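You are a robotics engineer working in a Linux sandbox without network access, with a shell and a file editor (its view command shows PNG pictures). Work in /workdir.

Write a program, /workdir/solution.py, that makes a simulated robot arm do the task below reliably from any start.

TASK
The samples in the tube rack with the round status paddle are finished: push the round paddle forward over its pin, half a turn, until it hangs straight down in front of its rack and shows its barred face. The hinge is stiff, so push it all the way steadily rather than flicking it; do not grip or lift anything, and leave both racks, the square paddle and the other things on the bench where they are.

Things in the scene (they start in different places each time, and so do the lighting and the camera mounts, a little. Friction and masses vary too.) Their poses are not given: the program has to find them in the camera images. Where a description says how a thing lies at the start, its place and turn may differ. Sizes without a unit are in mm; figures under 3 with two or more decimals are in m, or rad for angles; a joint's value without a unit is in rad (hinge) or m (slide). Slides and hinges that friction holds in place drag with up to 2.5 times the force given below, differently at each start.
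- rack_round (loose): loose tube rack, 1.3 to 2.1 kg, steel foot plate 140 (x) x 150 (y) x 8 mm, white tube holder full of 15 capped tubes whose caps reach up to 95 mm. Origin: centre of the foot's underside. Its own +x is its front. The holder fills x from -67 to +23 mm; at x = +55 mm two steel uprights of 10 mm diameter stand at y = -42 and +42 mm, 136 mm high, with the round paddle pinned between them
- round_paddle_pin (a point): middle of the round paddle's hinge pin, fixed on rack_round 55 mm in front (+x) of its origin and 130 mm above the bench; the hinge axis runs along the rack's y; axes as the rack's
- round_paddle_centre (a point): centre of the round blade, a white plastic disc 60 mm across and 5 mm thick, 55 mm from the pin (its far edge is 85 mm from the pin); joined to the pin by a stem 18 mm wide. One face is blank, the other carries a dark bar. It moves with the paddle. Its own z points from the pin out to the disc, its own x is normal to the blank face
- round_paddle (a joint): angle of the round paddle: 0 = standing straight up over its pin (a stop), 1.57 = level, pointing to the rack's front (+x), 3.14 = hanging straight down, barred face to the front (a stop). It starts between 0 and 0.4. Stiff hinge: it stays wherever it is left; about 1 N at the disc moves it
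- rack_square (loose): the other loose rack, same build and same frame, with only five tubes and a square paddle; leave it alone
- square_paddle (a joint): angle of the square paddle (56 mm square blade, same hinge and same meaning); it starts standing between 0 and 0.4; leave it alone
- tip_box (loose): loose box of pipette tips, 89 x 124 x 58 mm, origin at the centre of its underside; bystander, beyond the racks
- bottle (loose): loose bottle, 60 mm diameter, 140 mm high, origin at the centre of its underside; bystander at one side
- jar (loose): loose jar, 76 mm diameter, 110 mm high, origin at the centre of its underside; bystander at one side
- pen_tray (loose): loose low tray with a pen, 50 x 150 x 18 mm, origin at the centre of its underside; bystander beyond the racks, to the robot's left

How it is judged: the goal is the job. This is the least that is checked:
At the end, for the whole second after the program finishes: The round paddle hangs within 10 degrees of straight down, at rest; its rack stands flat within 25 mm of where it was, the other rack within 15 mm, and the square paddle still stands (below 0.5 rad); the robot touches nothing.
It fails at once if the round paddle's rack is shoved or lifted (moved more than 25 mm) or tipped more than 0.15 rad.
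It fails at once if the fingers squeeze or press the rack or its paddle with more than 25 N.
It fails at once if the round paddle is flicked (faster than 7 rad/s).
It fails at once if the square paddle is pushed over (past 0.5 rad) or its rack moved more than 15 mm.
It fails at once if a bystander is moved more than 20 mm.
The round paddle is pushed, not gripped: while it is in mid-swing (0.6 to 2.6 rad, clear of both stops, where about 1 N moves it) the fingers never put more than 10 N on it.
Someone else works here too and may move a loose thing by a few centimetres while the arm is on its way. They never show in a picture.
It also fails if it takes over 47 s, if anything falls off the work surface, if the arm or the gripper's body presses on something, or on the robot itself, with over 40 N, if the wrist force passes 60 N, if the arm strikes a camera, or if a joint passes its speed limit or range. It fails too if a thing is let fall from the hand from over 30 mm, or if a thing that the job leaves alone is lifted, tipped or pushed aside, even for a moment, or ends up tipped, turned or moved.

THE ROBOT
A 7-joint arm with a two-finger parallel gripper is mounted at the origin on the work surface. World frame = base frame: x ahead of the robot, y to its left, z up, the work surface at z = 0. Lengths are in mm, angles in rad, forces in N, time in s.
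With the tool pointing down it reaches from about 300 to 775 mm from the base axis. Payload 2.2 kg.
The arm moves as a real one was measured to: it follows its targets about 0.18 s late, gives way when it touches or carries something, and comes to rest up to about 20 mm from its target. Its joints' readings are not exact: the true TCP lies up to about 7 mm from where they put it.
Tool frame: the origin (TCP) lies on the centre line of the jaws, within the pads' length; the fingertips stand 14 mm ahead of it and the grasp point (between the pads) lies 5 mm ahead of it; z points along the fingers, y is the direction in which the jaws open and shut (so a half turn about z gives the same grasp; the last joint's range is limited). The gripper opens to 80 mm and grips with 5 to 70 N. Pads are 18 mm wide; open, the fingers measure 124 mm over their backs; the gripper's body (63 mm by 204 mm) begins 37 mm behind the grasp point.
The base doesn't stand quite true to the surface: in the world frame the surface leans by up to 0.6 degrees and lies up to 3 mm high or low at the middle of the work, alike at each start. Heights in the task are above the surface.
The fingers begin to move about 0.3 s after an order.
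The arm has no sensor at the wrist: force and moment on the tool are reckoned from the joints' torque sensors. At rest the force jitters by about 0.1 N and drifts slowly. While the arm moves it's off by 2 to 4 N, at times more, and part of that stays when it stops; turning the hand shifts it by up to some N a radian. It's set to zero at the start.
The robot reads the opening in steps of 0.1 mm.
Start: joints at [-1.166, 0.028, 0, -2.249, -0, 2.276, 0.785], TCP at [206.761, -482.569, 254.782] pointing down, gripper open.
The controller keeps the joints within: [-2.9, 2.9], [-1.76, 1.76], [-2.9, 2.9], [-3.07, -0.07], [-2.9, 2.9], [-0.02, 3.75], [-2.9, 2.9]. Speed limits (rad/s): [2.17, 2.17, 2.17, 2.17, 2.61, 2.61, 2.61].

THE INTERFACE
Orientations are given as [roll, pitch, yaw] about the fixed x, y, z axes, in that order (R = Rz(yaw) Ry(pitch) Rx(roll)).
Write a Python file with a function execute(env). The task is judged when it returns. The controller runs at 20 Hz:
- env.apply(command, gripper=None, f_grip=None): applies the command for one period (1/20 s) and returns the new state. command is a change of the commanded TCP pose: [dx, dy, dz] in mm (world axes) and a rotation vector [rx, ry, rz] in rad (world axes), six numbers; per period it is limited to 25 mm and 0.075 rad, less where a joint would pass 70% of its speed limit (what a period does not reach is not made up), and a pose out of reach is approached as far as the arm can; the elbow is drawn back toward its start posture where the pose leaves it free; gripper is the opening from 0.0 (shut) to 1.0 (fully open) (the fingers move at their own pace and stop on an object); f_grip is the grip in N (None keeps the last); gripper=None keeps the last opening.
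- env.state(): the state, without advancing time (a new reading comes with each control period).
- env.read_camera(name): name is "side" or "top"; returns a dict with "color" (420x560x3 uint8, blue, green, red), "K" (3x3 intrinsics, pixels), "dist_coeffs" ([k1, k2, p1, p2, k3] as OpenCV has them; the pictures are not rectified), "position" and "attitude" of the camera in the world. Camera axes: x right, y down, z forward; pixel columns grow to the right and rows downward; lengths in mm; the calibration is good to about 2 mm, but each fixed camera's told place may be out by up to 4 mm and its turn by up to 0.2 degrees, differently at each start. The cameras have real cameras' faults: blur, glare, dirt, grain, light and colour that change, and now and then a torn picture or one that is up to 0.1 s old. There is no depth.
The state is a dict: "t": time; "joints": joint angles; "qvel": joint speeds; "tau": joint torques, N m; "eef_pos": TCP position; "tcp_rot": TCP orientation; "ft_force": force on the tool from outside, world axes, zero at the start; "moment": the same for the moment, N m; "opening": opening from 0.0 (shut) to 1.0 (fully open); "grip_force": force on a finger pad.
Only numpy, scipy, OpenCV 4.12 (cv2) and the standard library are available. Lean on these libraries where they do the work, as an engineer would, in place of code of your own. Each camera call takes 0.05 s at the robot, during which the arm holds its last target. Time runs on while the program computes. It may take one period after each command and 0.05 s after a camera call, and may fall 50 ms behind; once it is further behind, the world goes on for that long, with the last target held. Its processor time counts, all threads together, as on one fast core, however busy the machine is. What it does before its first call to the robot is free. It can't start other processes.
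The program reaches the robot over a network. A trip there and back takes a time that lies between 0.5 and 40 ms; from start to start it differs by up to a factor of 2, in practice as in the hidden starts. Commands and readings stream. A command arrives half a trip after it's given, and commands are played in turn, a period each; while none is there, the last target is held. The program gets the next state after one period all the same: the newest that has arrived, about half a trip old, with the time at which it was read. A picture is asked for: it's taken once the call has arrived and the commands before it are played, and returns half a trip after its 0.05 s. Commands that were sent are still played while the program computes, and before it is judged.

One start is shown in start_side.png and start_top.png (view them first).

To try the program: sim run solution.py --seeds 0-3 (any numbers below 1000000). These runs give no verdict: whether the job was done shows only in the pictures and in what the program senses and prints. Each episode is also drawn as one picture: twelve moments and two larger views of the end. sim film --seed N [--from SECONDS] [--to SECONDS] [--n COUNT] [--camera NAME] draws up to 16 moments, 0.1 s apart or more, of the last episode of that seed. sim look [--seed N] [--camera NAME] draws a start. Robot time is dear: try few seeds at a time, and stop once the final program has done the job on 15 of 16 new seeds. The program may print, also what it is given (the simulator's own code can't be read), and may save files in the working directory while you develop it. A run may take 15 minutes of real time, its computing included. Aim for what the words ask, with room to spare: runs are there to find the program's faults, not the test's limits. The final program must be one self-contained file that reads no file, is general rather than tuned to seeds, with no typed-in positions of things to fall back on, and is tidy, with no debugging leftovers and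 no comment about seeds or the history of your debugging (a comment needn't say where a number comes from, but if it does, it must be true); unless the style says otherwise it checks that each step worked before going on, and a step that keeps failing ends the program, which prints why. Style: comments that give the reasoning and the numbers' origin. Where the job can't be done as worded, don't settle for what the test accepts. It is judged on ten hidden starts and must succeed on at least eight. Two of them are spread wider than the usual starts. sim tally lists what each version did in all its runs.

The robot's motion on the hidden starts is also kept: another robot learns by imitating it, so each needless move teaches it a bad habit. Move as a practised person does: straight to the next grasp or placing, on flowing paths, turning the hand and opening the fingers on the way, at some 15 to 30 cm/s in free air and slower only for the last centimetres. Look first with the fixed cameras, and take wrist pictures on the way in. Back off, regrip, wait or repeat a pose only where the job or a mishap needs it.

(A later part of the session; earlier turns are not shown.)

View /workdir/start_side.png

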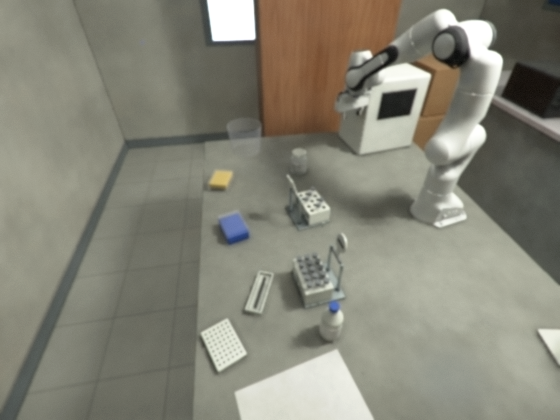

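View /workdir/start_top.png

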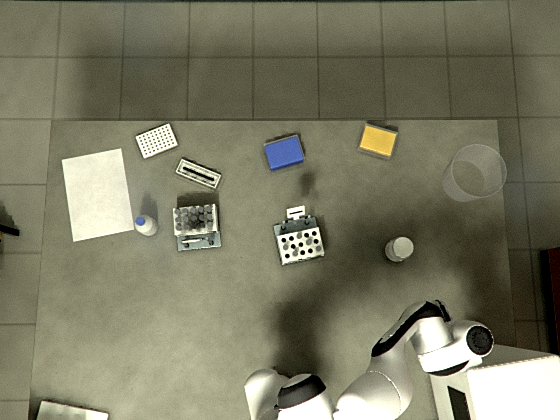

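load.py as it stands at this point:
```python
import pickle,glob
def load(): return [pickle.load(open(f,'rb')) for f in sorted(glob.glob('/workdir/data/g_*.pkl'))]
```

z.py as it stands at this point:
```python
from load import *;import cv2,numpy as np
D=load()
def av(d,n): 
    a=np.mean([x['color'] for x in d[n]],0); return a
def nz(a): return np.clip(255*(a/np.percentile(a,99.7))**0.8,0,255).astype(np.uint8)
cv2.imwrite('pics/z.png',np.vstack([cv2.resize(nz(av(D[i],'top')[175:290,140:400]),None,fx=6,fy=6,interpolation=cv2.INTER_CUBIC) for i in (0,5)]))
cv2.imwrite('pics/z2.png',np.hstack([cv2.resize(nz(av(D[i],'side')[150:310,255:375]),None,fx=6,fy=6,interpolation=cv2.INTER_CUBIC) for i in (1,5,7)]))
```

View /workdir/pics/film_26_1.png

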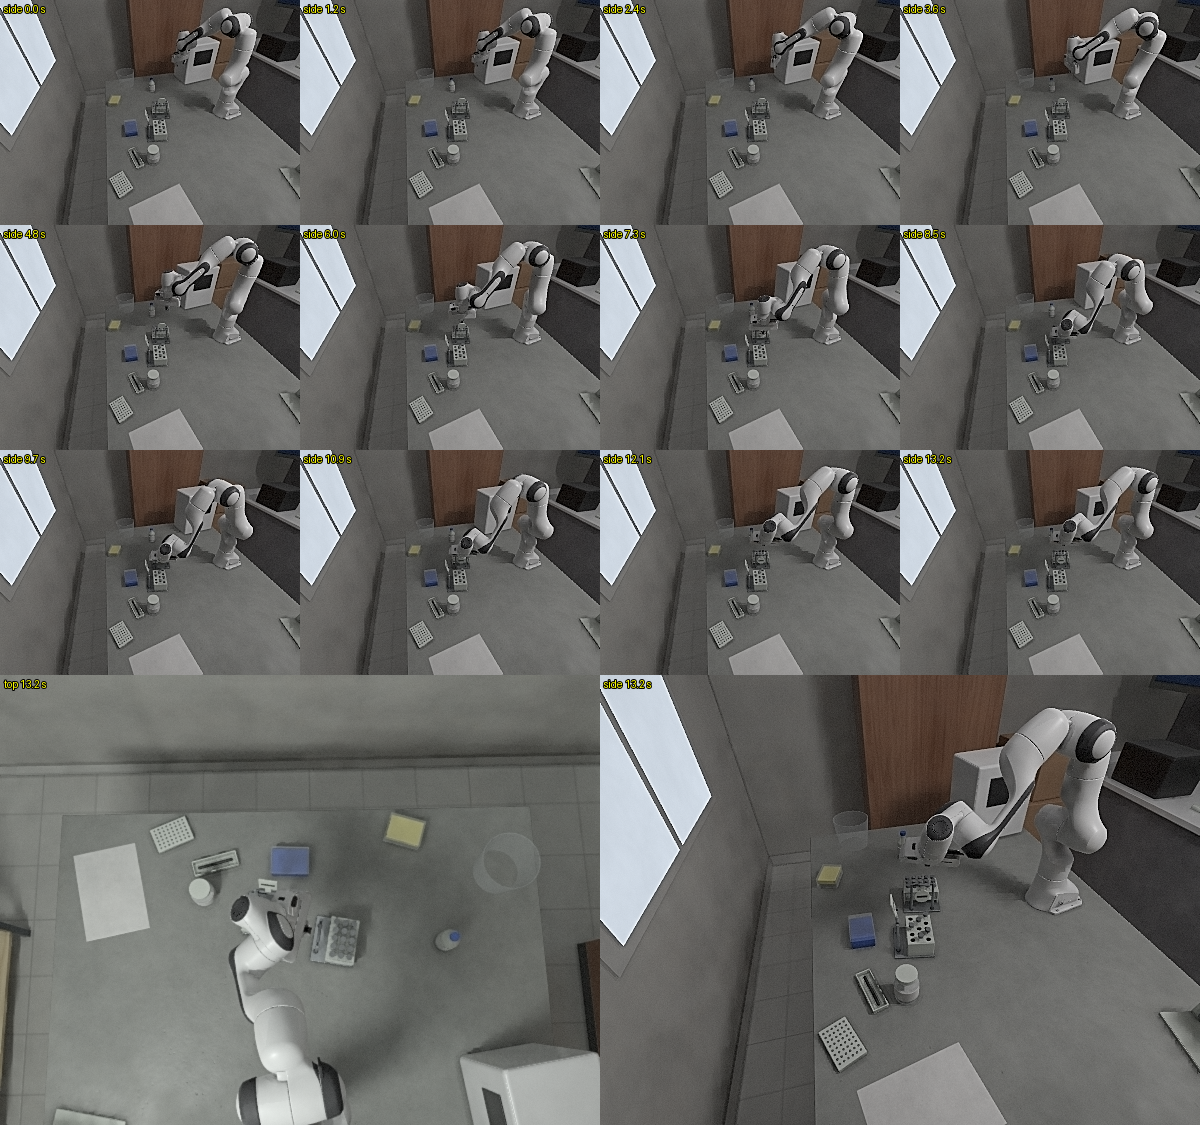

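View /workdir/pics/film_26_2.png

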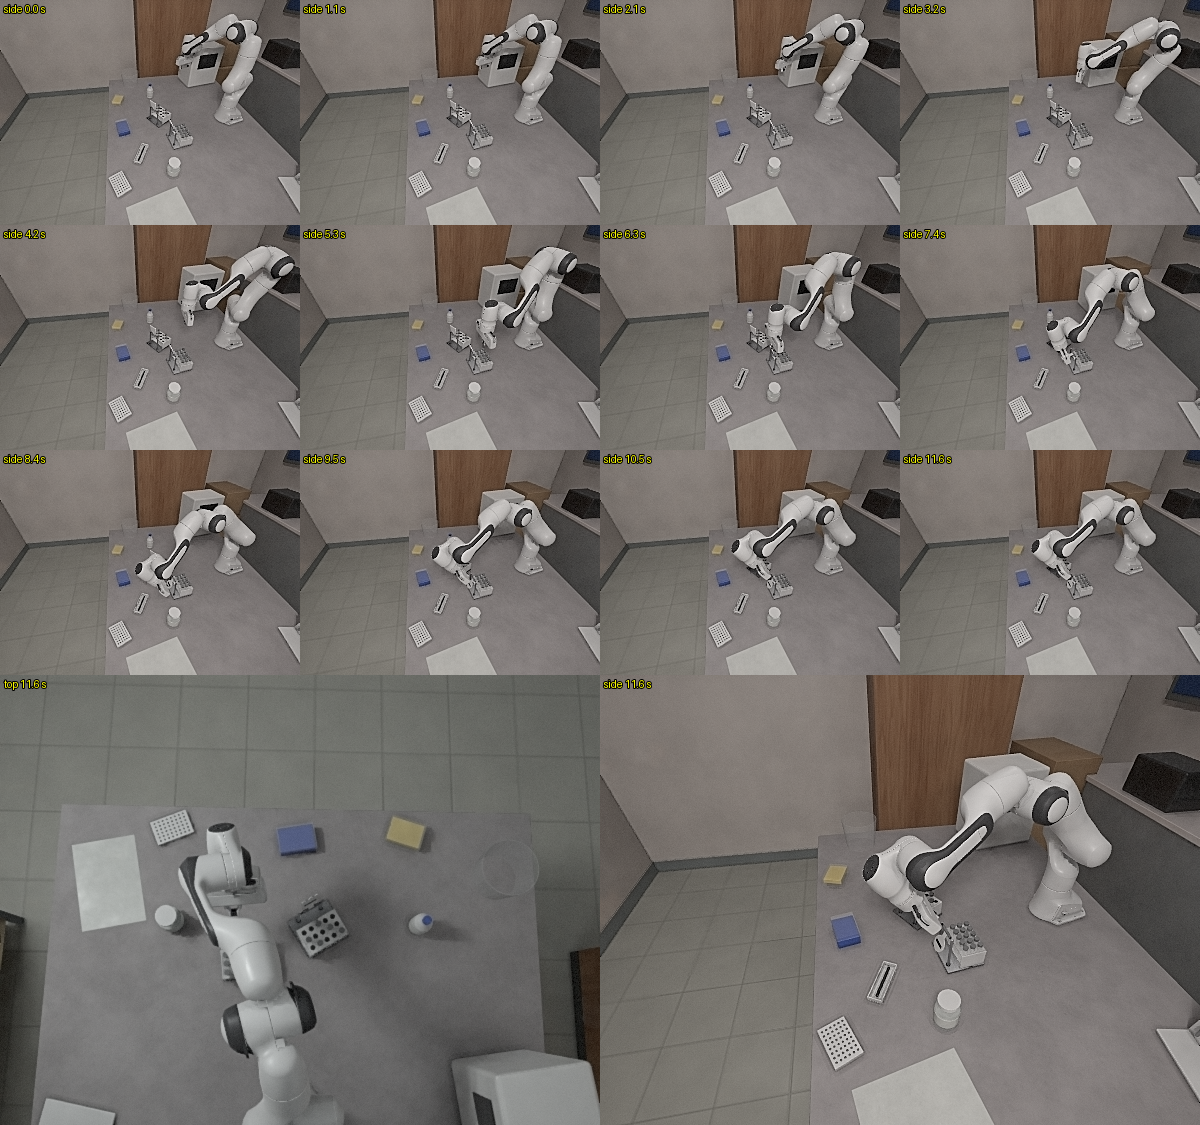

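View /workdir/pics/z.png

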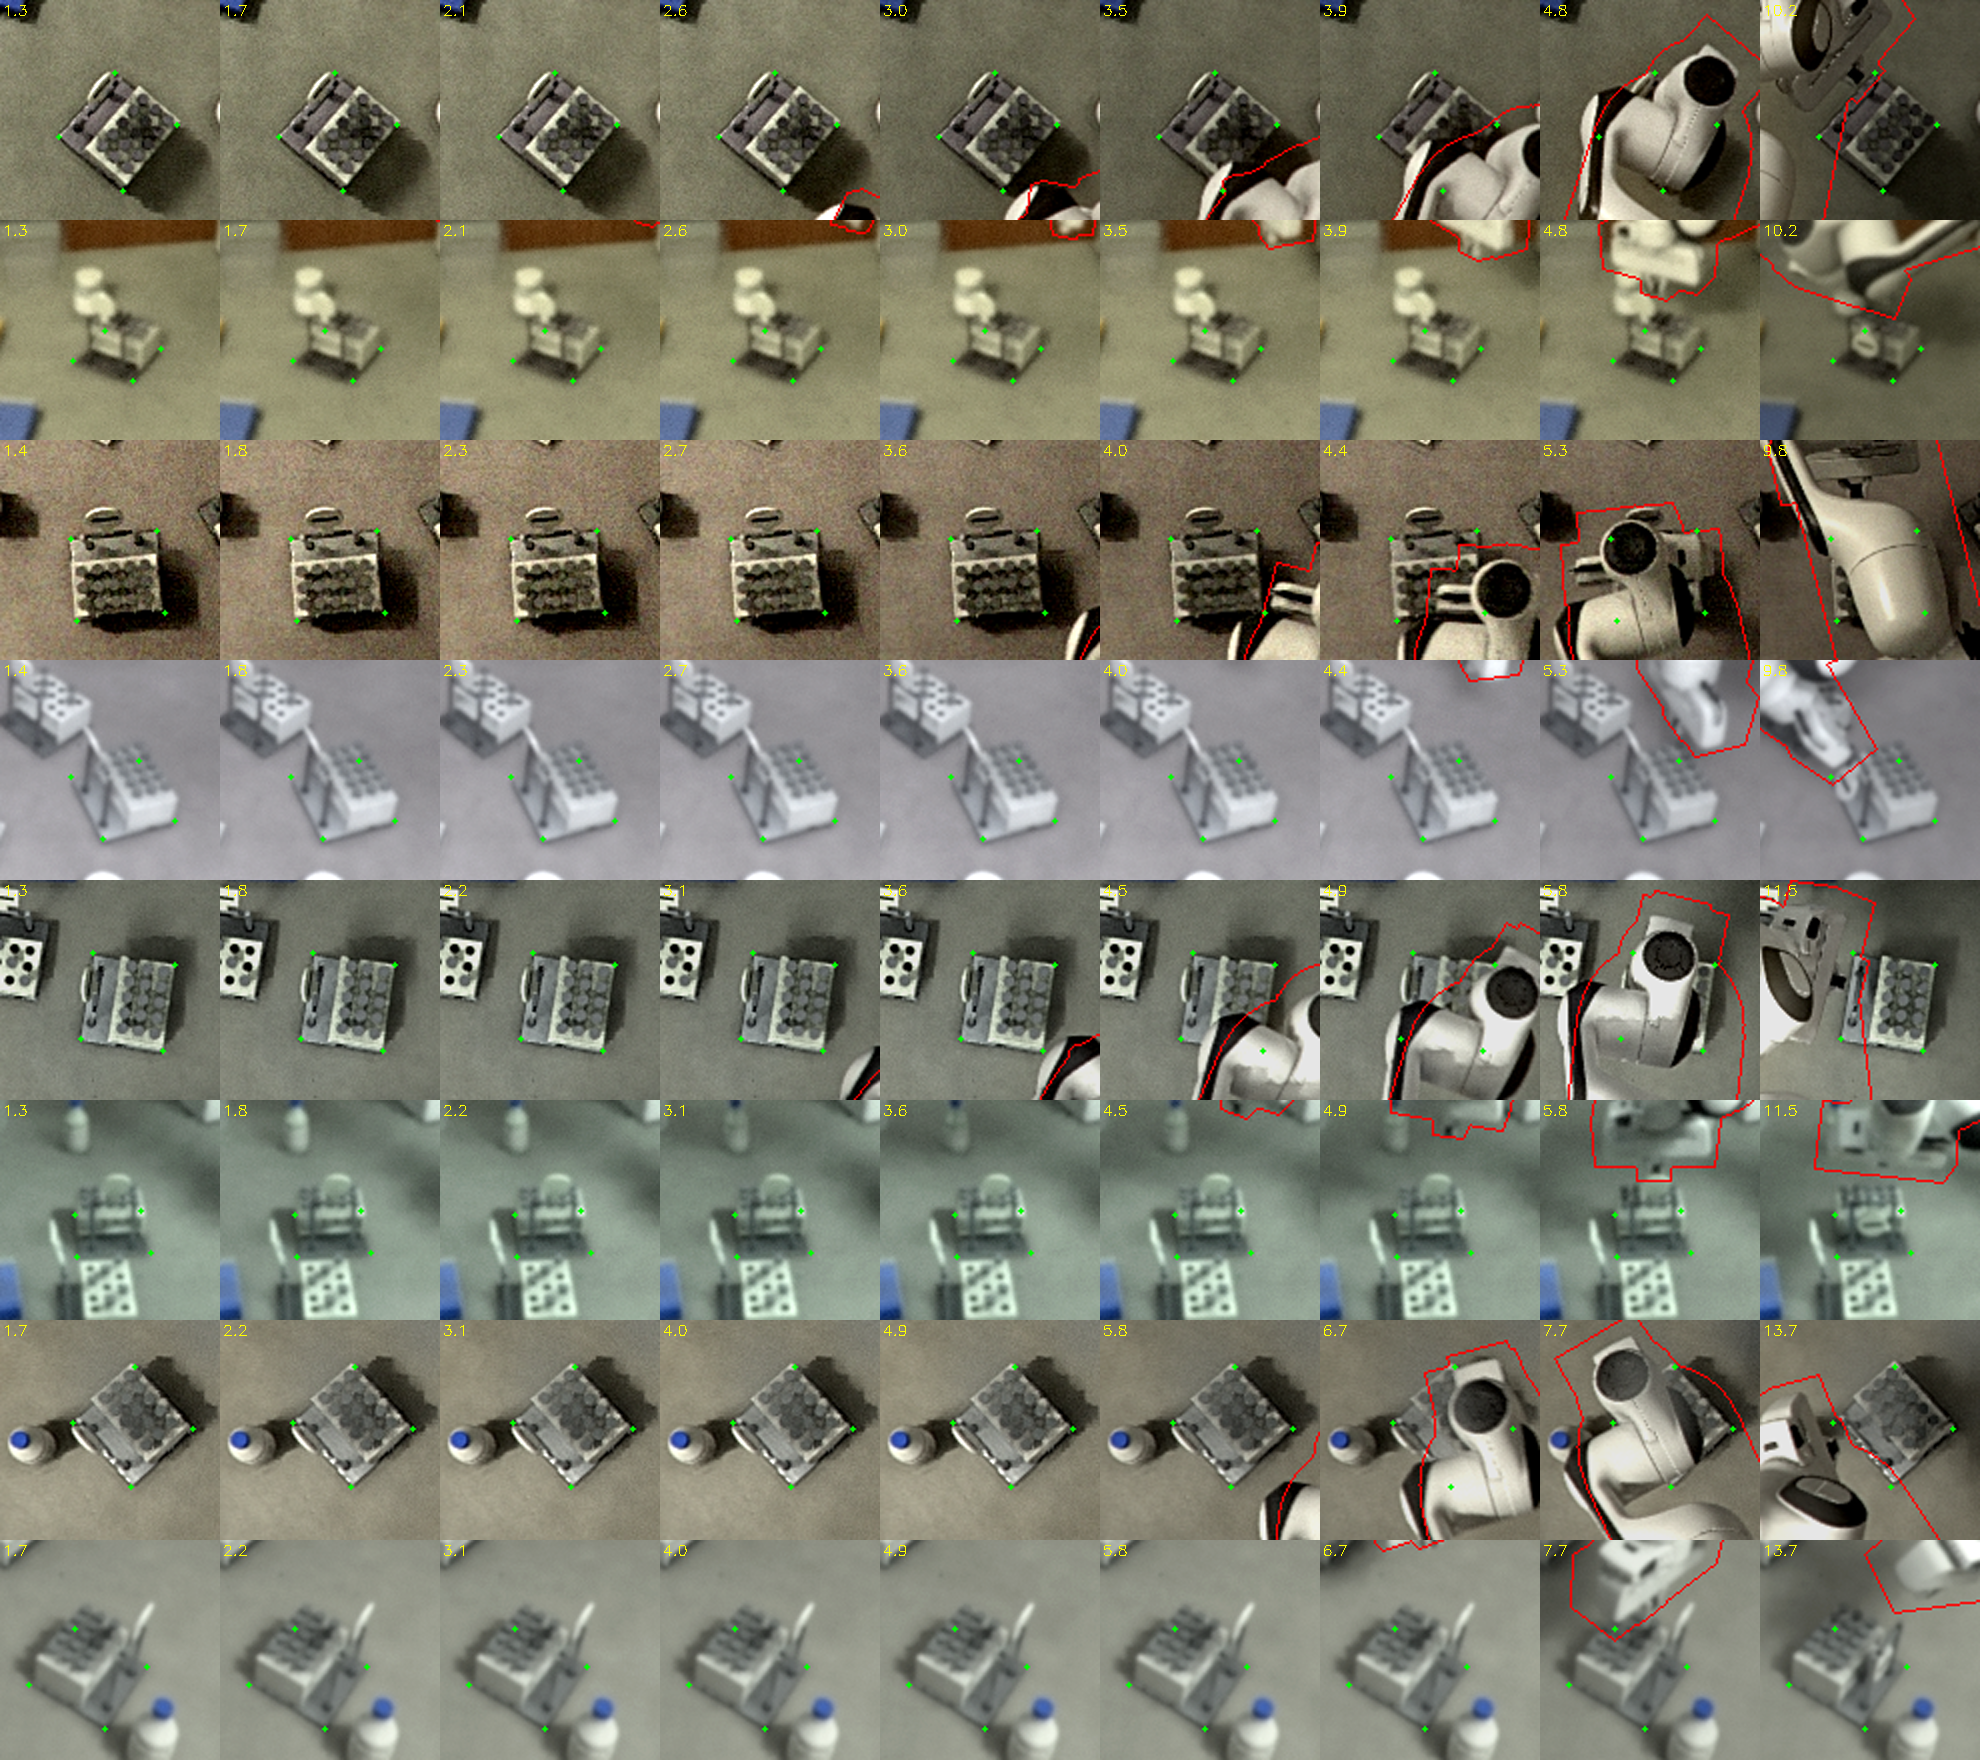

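```bash
cd /workdir; cat > endfit.py <<'E'
import pickle,glob,sys,os
exec(open('p1.py').read())
np.set_printoptions(suppress=True,linewidth=220,precision=2,legacy='1.25')
for f in sorted(glob.glob('runs/*'),key=os.path.getmtime)[-int(sys.argv[1]):]:
    d=pickle.load(open(f,'rb'));ro=d['scene']['round'];s,sh=d['end'];print(f)
    for c,n in enumerate(('top','side')):
        v=View(n,sh[c],s['joints']);v0=View(n,[d['pics'][0][1][c]],d['pics'][0][0]['joints'])
        p0=match_rack(v0,v0.detail,'round',ro,3)[1];p0,s0=fit_rack(v0,'round',p0,6)
        p1,s1=fit_rack(v,'round',np.r_[p0[:3],3.0],8)
        A=np.r_[0.2,.8,1.4,2,2.4,2.6,2.8,2.9,3.0,3.14]
        print(n,(p1-p0)[:3]@rot_z(ro[2]),p1[3],round(s0,2),round(s1,2),compare(v,'round',[np.r_[p1[:3],a] for a in A]))
E
python3 endfit.py 4
cat > ident.py <<'E'
import pickle,glob,sys,os
exec(open('p1.py').read()+open('p2.py').read()+open('p3.py').read())
np.set_printoptions(suppress=True,linewidth=220,precision=2,legacy='1.25')
data=[]
for f in sorted(glob.glob('runs/*')):
    d=pickle.load(open(f,'rb'));L=d['L'];s0=L[0][4]
    q0=np.array([-1.1661,0.0318,0,-2.24895,0,2.27632,.7854]);_,_,p0,r0=kinematics(q0)
    path,st=plan(d['scene'],p0,r0,q0);n=len(L)
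    assert abs(path.angle[n]-L[-1][0])<.02,(path.angle[n],L[-1][0])
    path.tcp=path.tcp[:n+1]+np.vstack([np.zeros(3),[l[3] for l in L]]);path.rot=path.rot[:n+1]
    qc=predict_joints(q0,path)[1:];t=np.array([l[4]['t'] for l in L]);qm=np.array([l[4]['joints'] for l in L]);qv=np.array([l[4]['qvel'] for l in L])
    data.append((t,qc,qm,qv,np.array([l[0] for l in L])))
pickle.dump(data,open('id.pkl','wb'))
t,qc,qm,qv,a=data[0]
for i in range(55,len(t),2):
    e=np.array([np.interp(t[i]-.17,t,qc[:,j]) for j in range(7)])-qm[i];print(round(a[i],2),e*1000,qv[i])
E
python3 ident.py
```

```text
runs/r_552_-255.pkl
top [ 0.04  0.11 -0.01] 2.9983350405532567 0.6 0.62 [0.97 0.97 0.97 0.96 0.96 0.96 0.96 0.97 0.98 0.96]
side [ 1.73 -0.03 -0.02] 3.0932213115230605 0.6 0.73 [0.74 0.72 0.67 0.58 0.51 0.55 0.69 0.86 1.09 1.2 ]
runs/r_447_163.pkl
top [0. 0. 0.] 3.0 0.55 -0.0 [-0. -0. -0. -0. -0. -0. -0. -0. -0. -0.]
side [ 0.86 -0.38  0.01] 3.087310120097192 0.78 0.71 [1.2  1.2  1.21 1.17 1.17 1.24 1.55 1.17 1.18 1.21]
runs/r_497_-106.pkl
top [-0.96 -0.11 -0.01] 2.7895901847813542 0.59 0.72 [1.27 1.27 1.28 1.27 1.27 1.27 1.27 1.27 1.27 1.27]
side [ 0.57  0.38 -0.02] 3.1373479697344338 0.54 0.65 [0.75 0.77 0.79 0.76 0.82 0.81 0.8  0.81 0.9  1.04]
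runs/r_496_254.pkl
top [-5.66 -0.72 -0.  ] 2.9871040435812155 0.49 0.5 [0.65 0.65 0.65 0.65 0.65 0.65 0.65 0.67 0.69 0.69]
side [-4.89 -1.79 -0.01] 2.924730814592671 0.56 0.45 [0.56 0.54 0.53 0.54 0.52 0.51 0.56 0.6  0.6  0.8 ]
-1.0 [ -5.07  48.7    7.8   39.76 -34.44   5.26  38.29] [ 0.08  0.32  0.02  0.18 -0.1   0.05  0.14]
-1.0 [ -4.38  33.57   5.7   31.3  -27.64   2.21  33.82] [ 0.05  0.29 -0.    0.18 -0.24  0.08  0.23]
-1.0 [  7.94  42.88  -5.2   36.79 -29.59   2.77  37.75] [ 0.08  0.34 -0.02  0.25 -0.31  0.08  0.28]
-0.76 [ 22.68  42.07 -27.16  41.42 -33.54  -1.29  33.22] [ 0.01  0.26 -0.06  0.2  -0.07 -0.    0.02]
-0.31 [ 22.93  28.35 -23.56  32.01 -28.13  -2.28  32.65] [ 0.08  0.21 -0.14  0.19 -0.14 -0.    0.05]
-0.18 [ 27.67  29.48 -27.24  34.39 -27.53  -5.25  32.58] [ 0.12  0.19 -0.17  0.21 -0.1  -0.    0.03]
-0.04 [ 31.6   26.35 -30.82  36.66 -24.98 -15.41  30.74] [ 0.14  0.17 -0.18  0.23 -0.08 -0.    0.02]
0.1 [ 34.13  27.37 -33.61  42.38 -24.03 -27.95  29.62] [ 0.14  0.18 -0.18  0.26 -0.08 -0.02  0.02]
0.24 [ 36.15  29.54 -35.78  45.71 -23.22 -33.32  28.76] [ 0.14  0.2  -0.17  0.29 -0.08 -0.08  0.01]
0.38 [ 37.77  31.97 -37.41  48.03 -22.15 -34.49  27.74] [ 0.14  0.23 -0.17  0.31 -0.06 -0.14  0.  ]
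0.52 [ 39.03  34.46 -38.52  50.6  -20.73 -35.47  26.4 ] [ 0.13  0.26 -0.17  0.34 -0.06 -0.17  0.  ]
0.66 [ 39.88  36.66 -39.33  53.41 -19.29 -35.6   24.1 ] [ 0.13  0.29 -0.16  0.35 -0.04 -0.23  0.  ]
0.8 [ 39.98  39.   -39.93  56.43 -17.6  -35.73  20.85] [ 0.13  0.31 -0.15  0.37 -0.03 -0.25 -0.  ]
0.94 [ 39.77  40.89 -39.93  58.9  -15.49 -36.49  16.77] [ 0.13  0.34 -0.15  0.39 -0.02 -0.27 -0.  ]
1.08 [ 39.26  41.94 -39.59  60.8  -13.29 -37.7   11.94] [ 0.13  0.36 -0.15  0.41 -0.01 -0.29 -0.  ]
1.23 [ 38.43  42.23 -38.97  62.05 -10.87 -38.91   6.52] [ 0.12  0.38 -0.13  0.42 -0.   -0.31  0.  ]
1.37 [ 37.35  41.86 -38.28  62.81  -7.42 -39.94   0.69] [ 0.12  0.38 -0.12  0.41  0.   -0.33  0.  ]
1.52 [ 35.97  41.01 -37.61  63.21  -2.98 -40.73  -5.4 ] [ 0.11  0.39 -0.12  0.41  0.   -0.35 -0.  ]
1.66 [ 34.42  39.91 -36.83  63.25   2.24 -41.44 -11.56] [ 0.11  0.38 -0.11  0.4  -0.   -0.35 -0.  ]
1.78 [ 33.    38.85 -35.87  62.89   7.97 -42.26 -17.63] [ 0.1   0.37 -0.11  0.39  0.   -0.35  0.  ]
1.9 [ 31.81  38.43 -34.97  63.05  13.64 -43.15 -23.47] [ 0.09  0.36 -0.1   0.39  0.   -0.34  0.  ]
2.02 [ 30.79  39.01 -34.23  64.4   18.79 -42.46 -28.98] [ 0.09  0.37 -0.1   0.43 -0.   -0.4   0.  ]
2.16 [ 29.72  43.37 -33.69  70.72  25.22 -44.29 -34.72] [ 0.09  0.42 -0.08  0.53  0.   -0.59 -0.01]
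2.3 [ 28.38  51.25 -33.02  80.84  30.19 -49.72 -38.12] [ 0.08  0.48 -0.08  0.64  0.07 -0.8  -0.05]
2.43 [ 27.01  59.15 -31.83  90.6   31.31 -55.79 -38.36] [ 0.08  0.54 -0.08  0.72  0.1  -0.92 -0.06]
2.55 [ 26.14  63.4  -30.66  96.5   31.35 -61.08 -37.16] [ 0.07  0.55 -0.07  0.71  0.11 -0.87 -0.05]
2.65 [ 25.67  59.44 -29.94  93.17  31.03 -61.63 -35.56] [ 0.06  0.5  -0.06  0.6   0.09 -0.69 -0.04]
2.74 [ 25.24  48.03 -29.77  81.03  30.77 -57.76 -34.32] [ 0.06  0.39 -0.05  0.42  0.08 -0.45 -0.03]
2.81 [ 24.7   32.35 -30.02  62.83  30.74 -50.72 -33.76] [ 0.05  0.24 -0.04  0.21  0.06 -0.21 -0.02]
2.86 [ 24.08  16.57 -30.54  42.99  30.98 -42.29 -33.78] [ 0.04  0.08 -0.04  0.01  0.05 -0.03 -0.01]
2.9 [ 23.2    2.36 -30.96  21.04  31.82 -31.35 -34.21] [ 0.04  0.01 -0.04 -0.    0.03 -0.   -0.01]
2.93 [ 22.52  -9.94 -31.49  -0.56  33.2  -21.65 -34.76] [ 0.04  0.   -0.04  0.    0.03  0.   -0.01]
2.97 [ 22.5  -16.58 -32.24 -12.96  33.93 -15.43 -35.29] [ 0.03 -0.   -0.04 -0.    0.03  0.   -0.02]
```

```bash
cd /workdir; cat > id2.py <<'E'
import pickle,numpy as np
from scipy.ndimage import gaussian_filter1d as gf
np.set_printoptions(suppress=True,linewidth=220,precision=3)
data=pickle.load(open('id.pkl','rb'))
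for lag in (.05,.1,.14,.18):
  print(lag)
  for j in range(7):
    A=[];b=[]
    for t,qc,qm,qv,a in data:
        e=np.interp(t-lag,t,qc[:,j])-qm[:,j];v=gf(qv[:,j],1);m=(abs(v)>.03)&(a>-1)
        A.append(np.c_[np.sign(v),v,np.gradient(v,t),np.ones_like(v)][m]);b.append(e[m])
    A=np.vstack(A);b=np.hstack(b);x=np.linalg.lstsq(A,b,rcond=None)[0];print(' ',j,x*1000,np.std(b-A@x).round(4)*1000,len(b))
E
python3 id2.py
cat > cap.py <<'E'
from load import *;import pickle
exec(open('p1.py').read())
np.set_printoptions(suppress=True,linewidth=220,precision=2)
D=load();P,_=pickle.load(open('P.pkl','rb'));tiles=[];out=[]
for i,d in enumerate(D):
    v=View('top',d['top'][:3],d['s']['joints']);o,a,p,r=kinematics(d['s']['joints']);c=o[6]-82*a[6]
    u=v.project(c);M=np.array([[1/4,0,u[0]-25],[0,1/4,u[1]-25]])
    tiles.append(cv2.warpAffine(v.colour,M,(200,200),flags=cv2.INTER_CUBIC|cv2.WARP_INVERSE_MAP))
cv2.imwrite('pics/z.png',np.uint8(np.clip(np.vstack([np.hstack(tiles[k*5:k*5+5]) for k in range(4)]),0,255)))
E
python3 cap.py
```

View /workdir/pics/z.png

```text
0.05
  0 [100.203 187.129  34.001 -91.144] 32.300000000000004 268
  1 [ 21.785 221.022  19.134 -17.42 ] 5.6 192
  2 [ 72.774 273.568  29.418 107.681] 57.5 247
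  3 [ 17.88  226.372  13.188   3.336] 6.0 177
  4 [ 49.27   74.195   0.676 -13.809] 29.8 197
  5 [ 18.298 165.044   5.237 -11.425] 8.7 176
  6 [ 34.8   128.725   4.43    3.432] 8.8 165
0.1
  0 [ 96.697 143.852  25.05  -87.991] 31.099999999999998 268
  1 [ 21.179 175.768   9.552 -17.625] 5.2 192
  2 [ 70.792 226.423  20.34  104.305] 56.4 247
  3 [ 17.45  179.723   3.247   2.849] 6.2 177
  4 [ 47.536  26.885  -4.577 -13.246] 29.3 197
  5 [ 17.875 116.607  -1.186 -11.047] 8.5 176
  6 [34.519 79.691 -1.148  3.08 ] 8.1 165
0.14
  0 [ 94.118 106.9    19.655 -85.241] 30.3 268
  1 [ 20.746 137.098   3.39  -17.394] 5.2 192
  2 [ 69.379 186.583  15.075 101.472] 55.599999999999994 247
  3 [ 17.497 139.591  -2.663   2.635] 6.2 177
  4 [ 46.315 -12.727  -7.238 -13.043] 28.8 197
  5 [ 17.784  75.662  -4.439 -10.775] 8.5 176
  6 [34.25  39.141 -4.211  3.027] 8.0 165
0.18
  0 [ 91.637  68.761  15.828 -82.358] 29.4 268
  1 [ 20.311  97.134  -1.353 -16.923] 5.3 192
  2 [ 68.047 145.697  11.472  98.573] 54.800000000000004 247
  3 [17.685 98.24  -6.779  2.507] 6.3 177
  4 [ 45.225 -53.07   -8.467 -12.904] 28.2 197
  5 [ 17.677  34.162  -6.112 -10.476] 8.6 176
  6 [33.941 -2.01  -5.945  3.114] 8.0 165
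```

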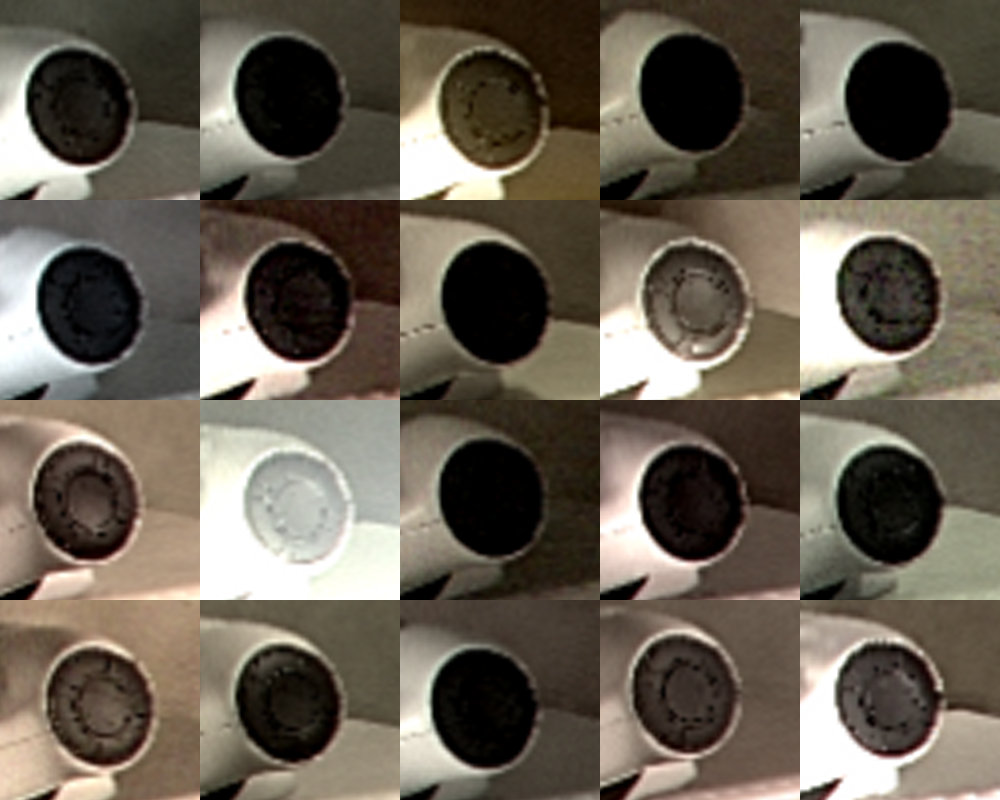

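```bash
cd /workdir; cat > id2.py <<'E'
import pickle,numpy as np
exec(open('p1.py').read())
gf=gaussian_filter1d
np.set_printoptions(suppress=True,linewidth=220,precision=1)
data=pickle.load(open('id.pkl','rb'))
def run(lag,eps,ff=True,show=False):
    A=[];b=[]
    for t,qc,qm,qv,a in data:
        qd=np.array([np.interp(t-lag,t,qc[:,j]) for j in range(7)]).T;v=gf(qv,1,axis=0);acc=np.gradient(v,t,axis=0)
        z=np.zeros(7)
        for i in range(1,len(t)):
            dq=qm[i]-qm[i-1];z+=(np.sign(dq)-z)*(1-np.exp(-abs(dq)/eps))
            if a[i]<=-.2 or (abs(v[i])<.012).sum()>1: continue
            o,ax,p,r=kinematics(qm[i]);_,_,pd,rd=kinematics(qd[i]);J=np.vstack([np.cross(ax,p-o).T,200*ax.T])
            A.append(np.hstack([J*z*ff,J*v[i],J]));b.append(np.r_[pd-p,200*Rotation.from_matrix(rd@r.T).as_rotvec()])
    A=np.vstack(A);b=np.hstack(b);x=np.linalg.solve(A.T@A+np.diag([10]*7+[10]*7+[3e4]*7),A.T@b)
    print(lag,eps,(b-A@x).reshape(-1,6).std(0),b.reshape(-1,6).std(0));print((x*1000).reshape(3,7))
for lag in (.05,.1,.15): run(lag,.002)
run(.1,.006);run(.1,.0005)
E
python3 id2.py
cat > cap.py <<'E'
from load import *;import pickle
exec(open('p1.py').read())
np.set_printoptions(suppress=True,linewidth=220,precision=2)
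D=load();P,_=pickle.load(open('P.pkl','rb'))
def meas(v,q,h,rad):
    o,a,p,r=kinematics(q);c=o[6]-h*a[6]
    g=np.arange(-15,15.1,.5);S=np.stack(np.meshgrid(g,g,indexing='ij'),-1).reshape(-1,2)
    def samp(R):
        pts=c+ring(0,0,0,R,48)@r.T+np.c_[S,np.zeros(len(S))][:,None]
        return cv2.remap(v.grey,v.project(pts).astype(np.float32),None,cv2.INTER_LINEAR)
    e=samp(rad+2)-samp(rad-2);sc=np.tanh(e/(0.5*np.percentile(abs(e),90))).mean(1)
    return S[sc.argmax()],sc.max()
V=[View('top',d['top'][:3],d['s']['joints']) for d in D]
for rad in (33,34,35,36,37): print(rad,np.mean([meas(v,d['s']['joints'],80,rad)[1] for v,d in zip(V,D)]))
X=[];Y=[]
for i,(v,d) in enumerate(zip(V,D)):
    s,sc=meas(v,d['s']['joints'],80,35);q=[x[3] for x in P if x[0]==i];X.append(s);Y.append((q[2]-q[3])[:2]);print(i,s,round(sc,2),Y[-1])
X=np.array(X);Y=np.array(Y);print(X.mean(0),X.std(0),Y.mean(0),Y.std(0),(Y-X).std(0),(Y-1.2*X).std(0),np.corrcoef(X.T,Y.T)[[0,1],[2,3]])
E
python3 cap.py
```

```text
0.05 0.002 [2.6 2.4 3.3 1.9 2.1 1.1] [8.  7.2 5.9 8.7 9.  3.7]
[[ 17.    5.9   7.2   4.8  13.7  10.6  21.3]
 [166.6 204.  181.1 209.9 179.2 156.6 179.5]
 [  0.   -2.8 -10.4  10.6   2.9 -13.1  -6.8]]
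0.1 0.002 [2.6 2.4 2.8 1.5 1.7 1. ] [6.6 5.9 4.6 6.8 6.8 3. ]
[[ 14.4   7.    5.7   5.2  15.3  11.5  22.6]
 [122.8 160.9 134.4 165.9 118.9 107.5 121.7]
 [  0.   -4.   -9.4  10.9   1.8 -13.8  -5.2]]
0.15 0.002 [2.6 2.4 2.4 1.4 1.5 1. ] [5.5 4.7 3.4 5.  4.6 2.5]
[[ 12.5   8.    4.5   5.5  16.6  12.3  23.7]
 [ 76.2 113.8  85.4 118.3  59.4  56.   64.3]
 [  0.   -4.7  -8.6  11.1   0.8 -14.1  -3.8]]
0.1 0.006 [2.6 2.4 2.8 1.6 1.8 1.2] [6.6 5.9 4.6 6.8 6.8 3. ]
[[ 15.1   7.5   3.2   5.1  14.1  10.8  22.1]
 [122.  159.2 133.8 163.9 123.  106.4 126.5]
 [  0.   -4.2 -12.6  11.3   2.6 -14.7  -7.3]]
0.1 0.0005 [2.6 2.4 2.7 1.3 1.5 0.8] [6.6 5.9 4.6 6.8 6.8 3. ]
[[ 14.5   7.2  20.    5.3  15.7  12.1  23. ]
 [123.4 162.4 134.6 167.4 117.  108.3 119. ]
 [  0.   -4.5   4.8  10.5   1.6 -13.   -4.2]]
33 0.90505517
34 0.7481715
35 0.5484209
36 0.4276374
37 0.39808774
0 [-4. 15.] 0.49 [-0.5  15.96]
1 [2. 6.] 0.64 [5.43 4.45]
2 [-8.5  0.5] 0.39 [-6.71 -0.3 ]
3 [4.5 5. ] 0.65 [ 0.7  -0.89]
4 [0.  0.5] 0.73 [4.73 1.8 ]
5 [-3.  7.] 0.65 [0.  5.1]
6 [-2.   4.5] 0.42 [2.16 1.22]
7 [-1.5  2. ] 0.67 [1.34 4.63]
8 [-2.   7.5] 0.46 [5.44 9.17]
9 [3.5 8.5] 0.65 [6.22 3.36]
10 [-4. 13.] 0.54 [ 3.32 10.55]
11 [-6.5  7. ] 0.43 [-5.32  9.32]
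12 [2. 7.] 0.57 [10.03  9.74]
13 [-2.   7.5] 0.47 [ 0.96 -1.44]
14 [-2.5  6. ] 0.68 [-1.14  9.86]
15 [-3.   3.5] 0.47 [-0.59  6.71]
16 [-5.5 10.5] 0.57 [3.8  5.95]
17 [-5. 11.] 0.6 [-4.67 13.18]
18 [ 5. 13.] 0.43 [ 0.98 10.39]
19 [-1.  10.5] 0.47 [3.84 4.22]
[-1.68  7.28] [3.54 3.95] [1.5  6.15] [4.01 4.69] [3.33 3.61] [3.62 3.88] [0.62 0.66]
```

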